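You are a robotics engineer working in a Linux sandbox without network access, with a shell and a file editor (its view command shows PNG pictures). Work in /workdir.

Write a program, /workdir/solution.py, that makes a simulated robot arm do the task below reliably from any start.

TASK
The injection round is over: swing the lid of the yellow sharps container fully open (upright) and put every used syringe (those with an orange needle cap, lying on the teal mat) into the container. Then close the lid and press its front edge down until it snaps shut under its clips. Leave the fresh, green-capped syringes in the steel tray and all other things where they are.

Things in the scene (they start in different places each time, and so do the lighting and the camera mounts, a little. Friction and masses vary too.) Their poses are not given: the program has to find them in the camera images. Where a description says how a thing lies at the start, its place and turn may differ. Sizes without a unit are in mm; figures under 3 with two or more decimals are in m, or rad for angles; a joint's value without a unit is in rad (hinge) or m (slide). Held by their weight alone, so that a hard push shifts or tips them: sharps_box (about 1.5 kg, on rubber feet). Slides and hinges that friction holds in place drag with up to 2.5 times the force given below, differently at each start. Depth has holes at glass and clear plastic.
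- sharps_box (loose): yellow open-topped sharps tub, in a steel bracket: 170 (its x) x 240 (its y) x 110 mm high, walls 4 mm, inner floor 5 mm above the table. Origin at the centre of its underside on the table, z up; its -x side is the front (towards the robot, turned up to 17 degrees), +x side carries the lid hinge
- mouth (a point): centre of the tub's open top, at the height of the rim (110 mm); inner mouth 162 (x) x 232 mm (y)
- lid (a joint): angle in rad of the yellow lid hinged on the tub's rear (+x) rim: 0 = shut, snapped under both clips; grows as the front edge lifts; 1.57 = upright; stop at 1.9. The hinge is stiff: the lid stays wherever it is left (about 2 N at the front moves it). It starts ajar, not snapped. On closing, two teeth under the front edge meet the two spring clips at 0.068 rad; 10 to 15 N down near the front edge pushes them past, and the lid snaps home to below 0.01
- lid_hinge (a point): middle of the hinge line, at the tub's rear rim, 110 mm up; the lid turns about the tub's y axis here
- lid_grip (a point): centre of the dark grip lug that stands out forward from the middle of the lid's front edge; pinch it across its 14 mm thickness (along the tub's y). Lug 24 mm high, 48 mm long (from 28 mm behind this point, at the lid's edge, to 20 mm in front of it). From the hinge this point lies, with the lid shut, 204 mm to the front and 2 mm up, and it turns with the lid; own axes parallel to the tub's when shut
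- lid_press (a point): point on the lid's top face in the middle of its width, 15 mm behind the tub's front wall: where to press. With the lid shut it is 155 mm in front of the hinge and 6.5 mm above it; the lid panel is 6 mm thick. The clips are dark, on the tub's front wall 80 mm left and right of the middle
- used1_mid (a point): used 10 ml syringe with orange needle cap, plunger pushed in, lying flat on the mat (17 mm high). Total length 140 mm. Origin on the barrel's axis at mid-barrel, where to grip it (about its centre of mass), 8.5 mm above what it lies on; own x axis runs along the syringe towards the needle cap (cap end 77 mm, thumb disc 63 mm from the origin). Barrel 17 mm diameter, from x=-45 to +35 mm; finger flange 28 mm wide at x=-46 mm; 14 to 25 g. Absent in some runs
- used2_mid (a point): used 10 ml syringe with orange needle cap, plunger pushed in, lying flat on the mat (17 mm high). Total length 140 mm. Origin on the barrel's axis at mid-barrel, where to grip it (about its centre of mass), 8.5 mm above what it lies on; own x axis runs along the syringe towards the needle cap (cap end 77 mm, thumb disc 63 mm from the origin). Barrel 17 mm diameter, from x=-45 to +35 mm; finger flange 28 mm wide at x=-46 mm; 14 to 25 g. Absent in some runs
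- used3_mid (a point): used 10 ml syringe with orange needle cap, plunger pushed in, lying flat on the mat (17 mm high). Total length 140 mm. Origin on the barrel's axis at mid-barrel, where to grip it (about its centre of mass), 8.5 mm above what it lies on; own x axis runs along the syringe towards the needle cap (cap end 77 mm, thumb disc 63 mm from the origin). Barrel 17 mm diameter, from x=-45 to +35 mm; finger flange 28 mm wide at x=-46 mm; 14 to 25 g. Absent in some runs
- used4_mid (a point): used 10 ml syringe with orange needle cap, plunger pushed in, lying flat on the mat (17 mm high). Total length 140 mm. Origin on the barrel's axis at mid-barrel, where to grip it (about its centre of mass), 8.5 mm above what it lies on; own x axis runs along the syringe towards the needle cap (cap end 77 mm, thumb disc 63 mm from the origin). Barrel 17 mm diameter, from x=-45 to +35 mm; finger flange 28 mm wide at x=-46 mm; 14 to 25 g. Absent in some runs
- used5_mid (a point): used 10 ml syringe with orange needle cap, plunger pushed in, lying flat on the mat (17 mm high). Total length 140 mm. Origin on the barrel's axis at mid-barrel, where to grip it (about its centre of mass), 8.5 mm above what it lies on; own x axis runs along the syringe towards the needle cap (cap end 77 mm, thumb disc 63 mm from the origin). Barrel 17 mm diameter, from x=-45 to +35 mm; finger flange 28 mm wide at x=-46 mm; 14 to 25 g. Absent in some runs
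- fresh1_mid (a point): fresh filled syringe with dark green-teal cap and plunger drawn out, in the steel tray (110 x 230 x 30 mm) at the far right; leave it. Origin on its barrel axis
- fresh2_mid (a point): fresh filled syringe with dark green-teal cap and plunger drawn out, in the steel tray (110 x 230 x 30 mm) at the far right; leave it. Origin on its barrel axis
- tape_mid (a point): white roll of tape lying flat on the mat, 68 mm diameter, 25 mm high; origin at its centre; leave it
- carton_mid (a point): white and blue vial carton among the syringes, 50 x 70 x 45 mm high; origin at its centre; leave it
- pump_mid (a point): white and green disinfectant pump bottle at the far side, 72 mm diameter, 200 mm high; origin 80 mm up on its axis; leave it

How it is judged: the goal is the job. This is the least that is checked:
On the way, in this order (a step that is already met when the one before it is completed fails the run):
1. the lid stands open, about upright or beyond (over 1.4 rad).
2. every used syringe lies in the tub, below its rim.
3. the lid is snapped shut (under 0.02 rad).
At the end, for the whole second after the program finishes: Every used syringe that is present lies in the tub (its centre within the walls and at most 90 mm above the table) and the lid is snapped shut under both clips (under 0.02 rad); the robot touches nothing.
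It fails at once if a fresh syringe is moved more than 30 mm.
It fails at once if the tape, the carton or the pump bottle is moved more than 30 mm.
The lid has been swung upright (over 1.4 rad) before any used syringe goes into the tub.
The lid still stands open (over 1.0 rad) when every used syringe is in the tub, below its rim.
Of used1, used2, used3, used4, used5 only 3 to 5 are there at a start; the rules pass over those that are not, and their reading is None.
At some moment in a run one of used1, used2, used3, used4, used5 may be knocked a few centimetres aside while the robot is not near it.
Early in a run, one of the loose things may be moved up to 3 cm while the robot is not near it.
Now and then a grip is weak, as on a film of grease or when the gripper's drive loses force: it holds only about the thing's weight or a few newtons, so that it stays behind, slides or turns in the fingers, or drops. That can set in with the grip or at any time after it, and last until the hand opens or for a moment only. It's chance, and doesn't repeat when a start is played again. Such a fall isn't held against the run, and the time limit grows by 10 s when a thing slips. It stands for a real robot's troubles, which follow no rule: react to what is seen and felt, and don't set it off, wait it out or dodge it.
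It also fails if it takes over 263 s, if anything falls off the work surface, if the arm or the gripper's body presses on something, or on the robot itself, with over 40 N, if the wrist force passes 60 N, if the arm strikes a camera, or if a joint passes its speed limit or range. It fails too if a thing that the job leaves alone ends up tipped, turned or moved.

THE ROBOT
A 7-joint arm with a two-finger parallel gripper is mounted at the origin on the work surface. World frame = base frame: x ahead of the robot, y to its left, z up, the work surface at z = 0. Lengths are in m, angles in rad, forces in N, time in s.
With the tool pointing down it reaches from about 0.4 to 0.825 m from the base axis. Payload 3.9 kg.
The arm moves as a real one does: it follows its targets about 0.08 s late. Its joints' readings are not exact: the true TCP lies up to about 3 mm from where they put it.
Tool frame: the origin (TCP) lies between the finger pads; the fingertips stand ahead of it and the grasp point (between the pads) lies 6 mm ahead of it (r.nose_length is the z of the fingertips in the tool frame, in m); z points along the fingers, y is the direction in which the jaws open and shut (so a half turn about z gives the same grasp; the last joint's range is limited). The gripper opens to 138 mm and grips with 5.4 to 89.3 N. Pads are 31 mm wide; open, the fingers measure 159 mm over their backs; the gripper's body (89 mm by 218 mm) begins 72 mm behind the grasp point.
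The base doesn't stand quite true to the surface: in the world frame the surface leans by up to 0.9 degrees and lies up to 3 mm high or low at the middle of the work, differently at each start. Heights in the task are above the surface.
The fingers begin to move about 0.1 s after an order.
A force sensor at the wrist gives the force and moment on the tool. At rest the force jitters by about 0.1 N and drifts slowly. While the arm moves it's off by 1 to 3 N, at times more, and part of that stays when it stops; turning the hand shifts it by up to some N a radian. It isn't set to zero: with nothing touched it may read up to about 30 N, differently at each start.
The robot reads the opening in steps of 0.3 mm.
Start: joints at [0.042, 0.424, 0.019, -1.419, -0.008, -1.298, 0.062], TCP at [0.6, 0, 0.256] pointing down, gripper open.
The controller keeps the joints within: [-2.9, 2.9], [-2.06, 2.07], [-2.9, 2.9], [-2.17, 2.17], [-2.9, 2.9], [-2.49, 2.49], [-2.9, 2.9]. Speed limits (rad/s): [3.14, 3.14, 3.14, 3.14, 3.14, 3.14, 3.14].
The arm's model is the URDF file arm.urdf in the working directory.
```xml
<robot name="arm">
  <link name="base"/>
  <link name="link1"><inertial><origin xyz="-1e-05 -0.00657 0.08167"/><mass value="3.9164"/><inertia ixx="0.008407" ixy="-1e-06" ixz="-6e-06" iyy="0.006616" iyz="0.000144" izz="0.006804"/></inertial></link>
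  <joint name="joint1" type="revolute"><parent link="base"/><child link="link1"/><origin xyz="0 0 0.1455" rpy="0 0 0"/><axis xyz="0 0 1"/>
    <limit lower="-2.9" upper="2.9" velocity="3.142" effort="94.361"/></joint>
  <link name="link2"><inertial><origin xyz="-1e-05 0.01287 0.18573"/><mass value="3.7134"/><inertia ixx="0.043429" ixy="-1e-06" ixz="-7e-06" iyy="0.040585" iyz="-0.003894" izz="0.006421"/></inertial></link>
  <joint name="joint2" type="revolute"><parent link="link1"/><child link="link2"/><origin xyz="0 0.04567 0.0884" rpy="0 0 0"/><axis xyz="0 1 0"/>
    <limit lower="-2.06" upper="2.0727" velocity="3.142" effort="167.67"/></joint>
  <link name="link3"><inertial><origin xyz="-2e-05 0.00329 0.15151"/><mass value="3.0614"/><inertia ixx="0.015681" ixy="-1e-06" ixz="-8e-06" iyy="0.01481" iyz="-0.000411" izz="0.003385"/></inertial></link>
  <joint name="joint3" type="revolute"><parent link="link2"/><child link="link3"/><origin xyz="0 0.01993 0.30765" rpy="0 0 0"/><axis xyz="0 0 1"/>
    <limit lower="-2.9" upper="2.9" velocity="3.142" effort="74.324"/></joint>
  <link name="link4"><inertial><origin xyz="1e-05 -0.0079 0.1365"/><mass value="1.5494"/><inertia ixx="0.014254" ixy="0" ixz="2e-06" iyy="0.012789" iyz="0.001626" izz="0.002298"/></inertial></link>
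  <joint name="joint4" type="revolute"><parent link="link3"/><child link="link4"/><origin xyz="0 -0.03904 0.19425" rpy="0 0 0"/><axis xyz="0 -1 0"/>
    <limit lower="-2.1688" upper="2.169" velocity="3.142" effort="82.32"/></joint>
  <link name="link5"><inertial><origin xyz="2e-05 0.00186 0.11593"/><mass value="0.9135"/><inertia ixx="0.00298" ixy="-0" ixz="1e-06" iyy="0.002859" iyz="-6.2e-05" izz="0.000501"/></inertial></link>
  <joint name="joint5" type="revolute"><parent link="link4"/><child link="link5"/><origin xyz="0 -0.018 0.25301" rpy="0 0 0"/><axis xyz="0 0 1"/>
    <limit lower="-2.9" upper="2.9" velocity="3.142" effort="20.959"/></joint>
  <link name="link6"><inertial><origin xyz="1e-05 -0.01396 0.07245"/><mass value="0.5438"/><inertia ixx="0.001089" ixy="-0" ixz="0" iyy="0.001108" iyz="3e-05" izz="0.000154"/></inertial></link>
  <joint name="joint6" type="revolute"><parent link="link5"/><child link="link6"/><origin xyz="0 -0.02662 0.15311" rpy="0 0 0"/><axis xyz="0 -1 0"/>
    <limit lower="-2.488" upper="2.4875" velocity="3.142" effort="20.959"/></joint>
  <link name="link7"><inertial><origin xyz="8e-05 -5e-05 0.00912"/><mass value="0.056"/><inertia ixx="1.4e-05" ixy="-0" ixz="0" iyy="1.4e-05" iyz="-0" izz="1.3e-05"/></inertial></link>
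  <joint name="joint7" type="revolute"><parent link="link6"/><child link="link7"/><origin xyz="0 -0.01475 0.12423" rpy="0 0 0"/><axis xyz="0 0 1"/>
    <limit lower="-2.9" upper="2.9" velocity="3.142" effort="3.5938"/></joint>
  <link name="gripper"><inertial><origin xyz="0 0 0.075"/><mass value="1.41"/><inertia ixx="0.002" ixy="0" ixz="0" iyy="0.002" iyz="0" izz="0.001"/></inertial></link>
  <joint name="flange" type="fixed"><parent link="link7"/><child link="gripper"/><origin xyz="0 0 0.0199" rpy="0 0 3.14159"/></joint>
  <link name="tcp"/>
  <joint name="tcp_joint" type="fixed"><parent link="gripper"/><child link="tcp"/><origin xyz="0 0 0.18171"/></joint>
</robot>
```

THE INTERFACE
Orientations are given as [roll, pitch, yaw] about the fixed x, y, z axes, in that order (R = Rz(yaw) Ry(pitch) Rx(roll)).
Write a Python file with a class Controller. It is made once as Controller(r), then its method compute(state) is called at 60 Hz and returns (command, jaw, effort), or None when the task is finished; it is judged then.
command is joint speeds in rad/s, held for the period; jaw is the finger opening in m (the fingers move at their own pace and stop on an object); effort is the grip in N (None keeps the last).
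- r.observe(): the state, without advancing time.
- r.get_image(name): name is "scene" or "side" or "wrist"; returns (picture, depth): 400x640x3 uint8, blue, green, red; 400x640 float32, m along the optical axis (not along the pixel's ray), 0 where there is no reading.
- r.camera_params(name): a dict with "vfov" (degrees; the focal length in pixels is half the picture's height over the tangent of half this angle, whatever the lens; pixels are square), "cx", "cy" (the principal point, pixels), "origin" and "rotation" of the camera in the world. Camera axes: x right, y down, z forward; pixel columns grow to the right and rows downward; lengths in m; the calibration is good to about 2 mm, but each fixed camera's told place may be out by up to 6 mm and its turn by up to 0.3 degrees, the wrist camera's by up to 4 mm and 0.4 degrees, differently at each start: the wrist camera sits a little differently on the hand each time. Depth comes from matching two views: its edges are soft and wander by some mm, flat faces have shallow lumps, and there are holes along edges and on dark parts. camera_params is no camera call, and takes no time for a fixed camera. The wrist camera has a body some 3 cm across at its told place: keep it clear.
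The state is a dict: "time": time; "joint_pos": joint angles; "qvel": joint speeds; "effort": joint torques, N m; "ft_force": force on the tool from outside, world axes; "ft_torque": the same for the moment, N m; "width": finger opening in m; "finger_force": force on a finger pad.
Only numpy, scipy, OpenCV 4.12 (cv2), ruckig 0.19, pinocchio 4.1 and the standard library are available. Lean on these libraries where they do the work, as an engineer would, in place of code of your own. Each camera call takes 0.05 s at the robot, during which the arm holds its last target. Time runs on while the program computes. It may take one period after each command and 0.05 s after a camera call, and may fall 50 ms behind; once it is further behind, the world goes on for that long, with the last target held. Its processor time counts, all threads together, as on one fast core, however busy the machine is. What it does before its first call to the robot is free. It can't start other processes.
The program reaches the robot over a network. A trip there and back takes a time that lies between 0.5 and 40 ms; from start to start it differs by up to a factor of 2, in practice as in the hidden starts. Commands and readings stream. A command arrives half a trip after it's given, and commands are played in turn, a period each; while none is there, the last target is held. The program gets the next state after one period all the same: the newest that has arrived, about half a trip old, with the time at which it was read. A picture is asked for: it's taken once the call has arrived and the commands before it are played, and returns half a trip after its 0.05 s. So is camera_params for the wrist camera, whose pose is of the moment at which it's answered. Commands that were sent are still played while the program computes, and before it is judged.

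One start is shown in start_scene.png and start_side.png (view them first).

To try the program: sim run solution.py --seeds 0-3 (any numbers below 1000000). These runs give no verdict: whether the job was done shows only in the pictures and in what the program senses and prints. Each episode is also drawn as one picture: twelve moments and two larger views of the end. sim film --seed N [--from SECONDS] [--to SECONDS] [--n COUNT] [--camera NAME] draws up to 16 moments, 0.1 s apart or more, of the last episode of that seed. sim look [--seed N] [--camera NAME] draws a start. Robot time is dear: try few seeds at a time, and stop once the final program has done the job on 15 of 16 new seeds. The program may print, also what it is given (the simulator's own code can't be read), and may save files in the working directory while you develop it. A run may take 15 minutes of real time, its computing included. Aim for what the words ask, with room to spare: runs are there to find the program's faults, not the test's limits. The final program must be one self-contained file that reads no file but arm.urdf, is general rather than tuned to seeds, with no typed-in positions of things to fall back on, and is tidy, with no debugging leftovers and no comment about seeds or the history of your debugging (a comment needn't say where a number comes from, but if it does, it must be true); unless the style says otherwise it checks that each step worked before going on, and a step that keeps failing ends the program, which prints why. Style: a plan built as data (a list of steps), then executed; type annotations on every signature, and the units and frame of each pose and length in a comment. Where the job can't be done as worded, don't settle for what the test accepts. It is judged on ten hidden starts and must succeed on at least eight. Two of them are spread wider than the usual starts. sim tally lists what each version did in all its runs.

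View /workdir/start_scene.png

View /workdir/start_side.png

```bash
cd /workdir; ls -la; sim --help; sim run --help; sim look --help; sim film --help; nproc; python -V
```

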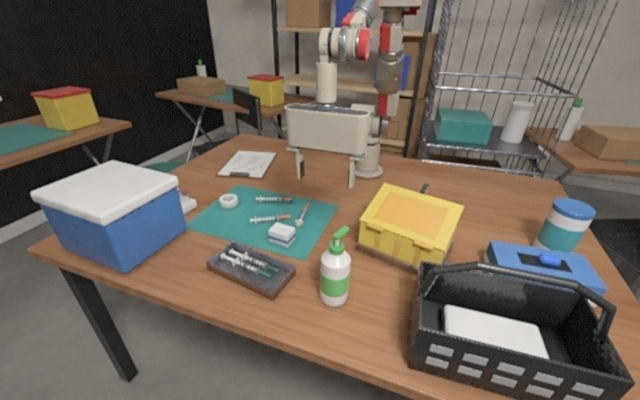

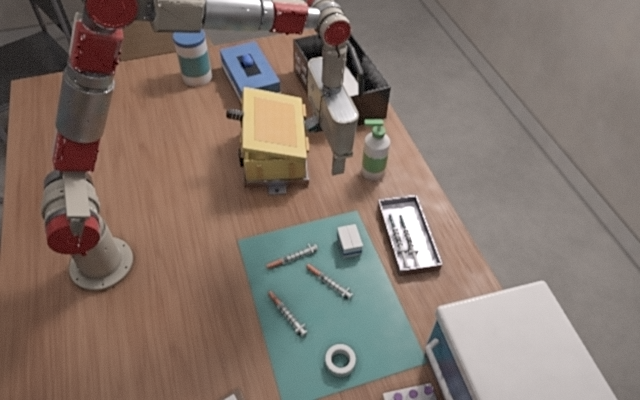

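```text
total 720
drwxr-xr-x  3 agent agent   4096 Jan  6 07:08 .
drwxr-xr-x 23 root  root    4096 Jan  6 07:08 ..
-rw-r--r--  1 agent agent   3475 Jan  1  1970 arm.urdf
drwxr-xr-x  2 agent agent   4096 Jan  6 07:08 pics
-rw-r--r--  1 agent agent 369183 Jan  1  1970 start_scene.png
-rw-r--r--  1 agent agent 344741 Jan  1  1970 start_side.png
usage: sim [-h] {run,look,film,tally} ...

positional arguments:
  {run,look,film,tally}

options:
  -h, --help            show this help message and exit
usage: sim run [-h] [--seeds SEEDS] [--film] program

positional arguments:
  program

options:
  -h, --help     show this help message and exit
  --seeds SEEDS
  --film
usage: sim look [-h] [--seed SEED] [--camera CAMERA]

options:
  -h, --help       show this help message and exit
  --seed SEED
  --camera CAMERA
usage: sim film [-h] [--seed SEED] [--from START] [--to STOP] [--n N]
                [--camera CAMERA]

options:
  -h, --help       show this help message and exit
  --seed SEED
  --from START
  --to STOP
  --n N
  --camera CAMERA
4
Python 3.13.15
```

```bash
cd /workdir; for s in 1 2 3; do sim look --seed $s; done; sim look --seed 1 --camera wrist; ls pics; sim tally; python -c "import cv2,pinocchio,ruckig,scipy;print('ok')"; python -c "import matplotlib"
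```

```text
picture: /workdir/pics/look_1.png
picture: /workdir/pics/look_2.png
picture: /workdir/pics/look_3.png
picture: /workdir/pics/look_4.png
look_1.png
look_2.png
look_3.png
look_4.png
no runs yet
ok
Traceback (most recent call last):
  File "<string>", line 1, in <module>
    import matplotlib
ModuleNotFoundError: No module named 'matplotlib'
```

View /workdir/pics/look_1.png

View /workdir/pics/look_2.png

View /workdir/pics/look_3.png

View /workdir/pics/look_4.png

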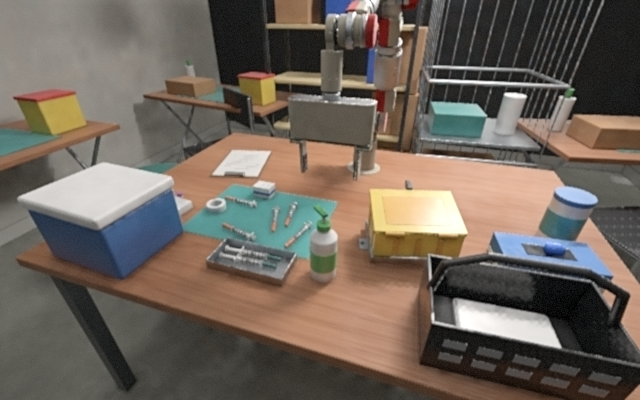

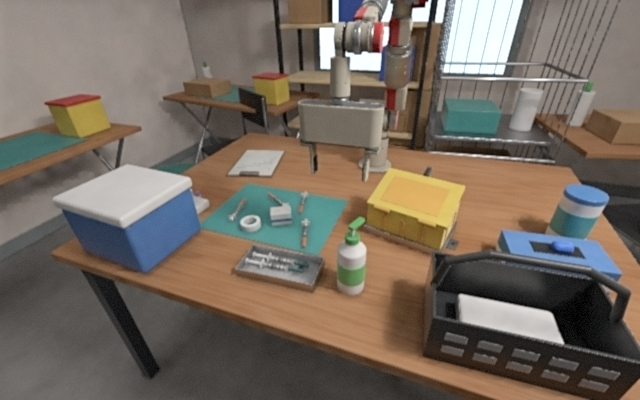

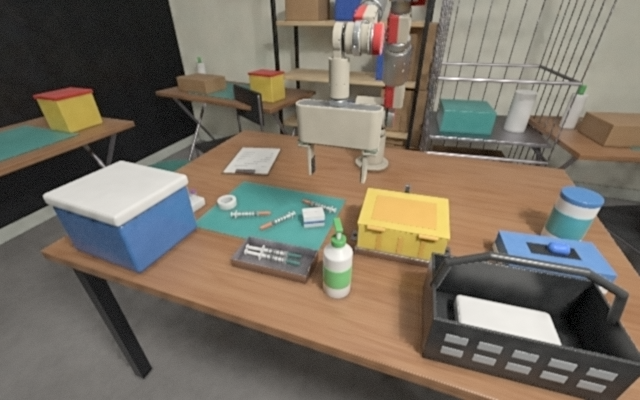

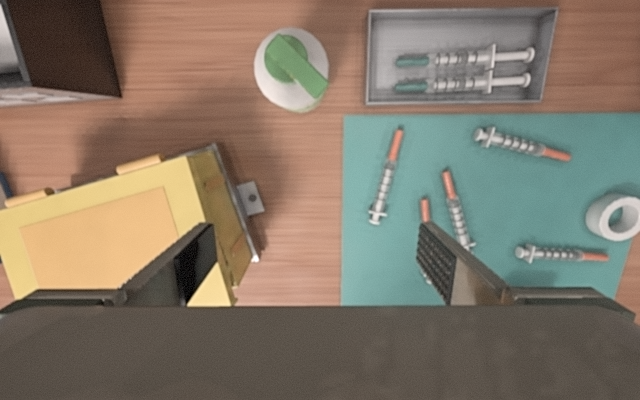

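```bash
mkdir -p /workdir/dev/data; cd /workdir; cat > dev/probe.py <<'E'
import numpy as np, pickle, time, pinocchio as pin
class Controller:
    def __init__(s,r):
        s.r=r
        m=pin.buildModelFromUrdf('arm.urdf'); d=m.createData()
        st=r.observe(); print(st, r.nose_length, [a for a in dir(r) if not a.startswith('_')])
        pin.framesForwardKinematics(m,d,np.array(st['joint_pos'])); T=d.oMf[m.getFrameId('tcp')]; print(T)
        out={}
        for c in ('scene','side','wrist'):
            p=r.camera_params(c); print(c,p); out[c]=(r.get_image(c),p)
        print(T.rotation.T@(np.array(p['origin'])-T.translation), T.rotation.T@np.array(p['rotation']))
        pickle.dump(out,open('dev/data/probe.pkl','wb'))
    def compute(s,st): return None
E
sim run dev/probe.py --seeds 1
```

```text
seed 1: ran (1.46 s)
  peaks (forces smoothed over 0.04 s; joint_speed as a share of its limit): {'wrist_N': 0.03, 'joint_speed': 0.0}
  printed:
    {'time': 0.0, 'joint_pos': array([ 0.04381675,  0.4243688 ,  0.0259937 , -1.41979361, -0.00335016,
           -1.30089636,  0.06582927]), 'qvel': array([-0.00159505, -0.00092352,  0.00171482,  0.00275064,  0.00057008,
            0.00097339,  0.00089521]), 'effort': array([-4.54558373e-02, -4.16539630e+01, -1.58346541e+00,  1.95553798e+01,
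           -8.88670685e-01,  2.14540652e-02,  4.04827718e-03]), 'ft_force': array([ 0.60409595, -4.07961291, -1.82093514]), 'ft_torque': array([-0.00863411,  0.01750399, -0.05965031]), 'finger_force': 0.0, 'width': 0.13755} 0.017 ['Unreachable', 'camera_params', 'get_image', 'nose_length', 'observe']
      R =
       0.999989  0.00258171 -0.00383435
     0.00260938    -0.99997  0.00723061
    -0.00381557 -0.00724053   -0.999967
      p =   0.599093 0.00631465   0.254946
    
    scene {'vfov': 66.29667347392143, 'cx': 319.4961918387814, 'cy': 200.71501457268732, 'origin': array([1.32942647, 0.21270105, 0.59644818]), 'rotation': array([-2.10247072, -0.01116692,  1.88796376])}
    side {'vfov': 41.09207464812055, 'cx': 320.6319482444732, 'cy': 192.9830512876965, 'origin': array([ 0.31161097, -0.86272096,  1.17005182]), 'rotation': array([-2.4513041 ,  0.02994238, -0.34434945])}
    wrist {'vfov': 70.88561265274706, 'cx': 318.4789380002507, 'cy': 196.09647605056844, 'origin': array([0.67952514, 0.00700789, 0.41663395]), 'rotation': array([ 2.86549102,  0.00728576, -1.56803503])}
    [ 0.07981611 -0.00165627 -0.16198585] [2.87146237 0.01146572 1.55704789]
1 run
```

```bash
cd /workdir; cat > dev/probe2.py <<'E'
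import numpy as np, pickle, time, pinocchio as pin
DT=1/60
class Controller:
    def __init__(s,r):
        s.r=r
        s.m=pin.buildModelFromUrdf('arm.urdf'); s.d=s.m.createData(); s.f=s.m.getFrameId('tcp')
        s.st=r.observe(); s.q=np.array(s.st['joint_pos']); s.jaw=0.138; s.g=s.run(); s.out=[]
    def fk(s,q):
        pin.framesForwardKinematics(s.m,s.d,q); return s.d.oMf[s.f].copy()
    def ik(s,p,yaw):
        T=pin.SE3(pin.rpy.rpyToMatrix(np.pi,0,yaw),np.array(p)); q=s.q.copy()
        for i in range(200):
            e=pin.log6(s.fk(q).inverse()*T).vector
            J=pin.computeFrameJacobian(s.m,s.d,q,s.f,pin.LOCAL); Ji=np.linalg.pinv(J)
            n=np.zeros(7); n[2]=-q[2]; n[4]=-q[4]
            q=q+0.3*(Ji@e+(np.eye(7)-Ji@J)@n)
        return q
    def go(s,p,yaw,T=1.5):
        q1=s.ik(p,yaw); q0=s.q.copy(); n=int(T/DT)
        for i in range(1,n+1):
            u=i/n; q=q0+(q1-q0)*(10*u**3-15*u**4+6*u**5); v=(q-s.q)/DT; s.q=q; yield v
        for i in range(30):
            if i%6==0: print(i,np.round(1000*(s.fk(np.array(s.st['joint_pos'])).translation-p),2),end=' ')
            yield np.zeros(7)
        print(np.round(s.q,2),np.round(s.st['ft_force'],1))
    def snap(s,c):
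        s.out.append(dict(name=c,img=s.r.get_image(c),par=s.r.camera_params(c),q=s.st['joint_pos'],w=s.st['width']))
    def run(s):
        for c in ('scene','side','wrist'): s.snap(c)
        yield from s.go([0.48,0.25,0.40],0); s.snap('wrist')
        yield from s.go([0.45,0.25,0.27],0,1); s.snap('wrist')
        yield from s.go([0.5,-0.22,0.40],0); s.snap('wrist')
        yield from s.go([0.5,-0.22,0.16],0); s.snap('wrist')
        yield from s.go([0.55,-0.25,0.16],1.5); s.snap('wrist')
        s.jaw=0.04
        yield from s.go([0.55,-0.15,0.16],-1.5,2.5); s.snap('wrist')
        s.jaw=0.0
        yield from s.go([0.55,-0.15,0.16],-1.5,0.5); s.snap('wrist');s.snap('side');s.snap('scene')
        import glob
        pickle.dump(s.out,open('dev/data/p%d.pkl'%len(glob.glob('dev/data/p?.pkl')),'wb'))
    def compute(s,st):
        s.st=st; v=next(s.g,None)
        return None if v is None else (v,s.jaw,20)
E
sim run dev/probe2.py --seeds 1-2
cat > dev/show.py <<'E'
import pickle,sys,cv2,numpy as np, pinocchio as pin
def cloud(o):
    img,d=o['img']; p=o['par']; f=200/np.tan(np.radians(p['vfov'])/2)
    v,u=np.mgrid[:400,:640]; c=np.stack([(u-p['cx'])/f*d,(v-p['cy'])/f*d,d],-1)
    return c@pin.rpy.rpyToMatrix(*p['rotation']).T+p['origin']
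if __name__=='__main__':
    O=pickle.load(open(sys.argv[1],'rb')); rows=[]
    for i in map(int,sys.argv[3:]):
        o=O[i]; P=cloud(o); h=np.clip((P[...,2]+0.01)/float(sys.argv[2]),0,1)
        c=cv2.applyColorMap((h*255).astype(np.uint8),cv2.COLORMAP_TURBO); c[o['img'][1]==0]=0
        rows.append(np.hstack([o['img'][0],c]))
    cv2.imwrite('dev/v.png',np.vstack(rows))
E
python dev/show.py dev/data/p0.pkl 0.2 0 1 3 4; cp dev/v.png dev/v1.png;python dev/show.py dev/data/p0.pkl 0.05 5 6 8 9
```

View /workdir/dev/v1.png

View /workdir/dev/v.png

```text
seed 1: ran (15.46 s)
  peaks (forces smoothed over 0.04 s; joint_speed as a share of its limit): {'wrist_N': 4.73, 'joint_speed': 0.76}
  printed:
    0 [ 2.38 -2.91  0.86] 6 [ 2.61 -3.88  0.83] 12 [ 2.64 -3.9   0.77] 18 [ 2.83 -4.33  0.81] 24 [ 2.97 -4.6   0.84] [ 0.54  0.27  0.   -1.28 -0.   -1.59  0.54] [ 0.6 -4.  -2. ]
    0 [ 5.59 -5.06  1.94] 6 [ 5.04 -4.98  1.35] 12 [ 4.55 -4.93  1.17] 18 [ 4.2 -4.9  1. ] 24 [ 3.93 -4.88  0.84] [ 0.57  0.26 -0.   -1.62 -0.   -1.26  0.57] [ 0.7 -3.9 -1.8]
    0 [ -8.36 -12.31   1.58] 6 [-5.27 -9.13  1.15] 12 [-0.38 -2.66  0.24] 18 [2.04 1.87 0.34] 24 [ 0.34 -1.18  0.22] [-0.35  0.28  0.   -1.27 -0.   -1.59 -0.35] [ 0.5 -4.8 -1.8]
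    0 [-0.43 -6.04  1.49] 6 [-0.58 -5.81  1.03] 12 [-0.88 -5.78  0.87] 18 [-1.25 -5.88  0.71] 24 [-1.53 -6.08  0.63] [-0.35  0.4  -0.   -1.71 -0.   -1.03 -0.35] [ 0.6 -3.9 -1.5]
    0 [-4.74 -3.36 -2.49] 6 [-3.44 -4.41 -1.21] 12 [-2.81 -5.17 -0.4 ] 18 [-2.38 -5.76  0.11] 24 [-2.21 -6.07  0.41] [-0.37  0.51  0.   -1.54  0.   -1.09 -1.87] [ 1.6  2.3 -1.7]
    0 [ 1.03 -8.01 -0.82] 6 [ 0.32 -7.42 -0.15] 12 [-0.14 -7.05  0.35] 18 [-0.41 -6.74  0.61] 24 [-0.58 -6.6   0.72] [-0.21  0.45 -0.   -1.64 -0.   -1.05  1.29] [-5.6 -3.2 -1.6]
    0 [-0.79 -6.48  0.67] 6 [-0.81 -6.44  0.67] 12 [-0.77 -6.47  0.7 ] 18 [-0.78 -6.48  0.71] 24 [-0.8  -6.49  0.69] [-0.21  0.45 -0.   -1.64 -0.   -1.05  1.29] [-5.6 -3.2 -1.6]
seed 2: ran (15.45 s)
  peaks (forces smoothed over 0.04 s; joint_speed as a share of its limit): {'wrist_N': 3.65, 'joint_speed': 0.77}
  printed:
    0 [ 1.86 -5.4   0.84] 6 [ 1.96 -6.18  0.83] 12 [ 1.89 -6.18  0.74] 18 [ 1.8  -6.01  0.83] 24 [ 1.92 -6.28  0.84] [ 0.54  0.27  0.   -1.28 -0.   -1.59  0.54] [-0.2 -1.6 -6.2]
    0 [ 4.49 -6.38  1.92] 6 [ 3.85 -6.32  1.34] 12 [ 3.35 -6.31  1.18] 18 [ 2.94 -6.28  0.97] 24 [ 2.71 -6.28  0.8 ] [ 0.57  0.26 -0.   -1.62 -0.   -1.26  0.57] [-0.  -1.7 -5.8]
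    0 [-12.02 -12.34   1.68] 6 [-8.78 -8.42  1.19] 12 [-2.71 -0.91  0.27] 18 [-0.59 -0.36  0.41] 24 [-1.76 -2.93  0.24] [-0.35  0.28  0.   -1.27 -0.   -1.59 -0.35] [-0.1 -1.9 -5.9]
    0 [-2.26 -5.06  1.48] 6 [-3.23 -5.28  1.05] 12 [-3.32 -5.59  0.85] 18 [-3.47 -5.75  0.7 ] 24 [-3.54 -5.83  0.62] [-0.35  0.4  -0.   -1.71 -0.   -1.03 -0.35] [-0.2 -1.4 -6.1]
    0 [-6.37 -5.89 -2.49] 6 [-5.41 -6.29 -1.21] 12 [-4.81 -6.54 -0.36] 18 [-4.47 -6.65  0.05] 24 [-4.29 -6.75  0.37] [-0.37  0.51  0.   -1.54  0.   -1.09 -1.87] [-0.8  0.7 -6.1]
    0 [-0.92 -8.52 -0.79] 6 [-1.72 -7.98 -0.13] 12 [-2.22 -7.58  0.33] 18 [-2.43 -7.33  0.66] 24 [-2.6  -7.17  0.76] [-0.21  0.45 -0.   -1.64 -0.   -1.05  1.29] [-2.4 -2.5 -5.9]
    0 [-2.85 -7.04  0.67] 6 [-2.84 -7.    0.69] 12 [-2.84 -7.03  0.71] 18 [-2.85 -6.99  0.7 ] 24 [-2.86 -7.01  0.65] [-0.21  0.45 -0.   -1.64 -0.   -1.05  1.29] [-2.3 -2.4 -6. ]
seed 1 drawn, picture: /workdir/pics/film_3_1.png
seed 2 drawn, picture: /workdir/pics/film_3_2.png
2 run
```

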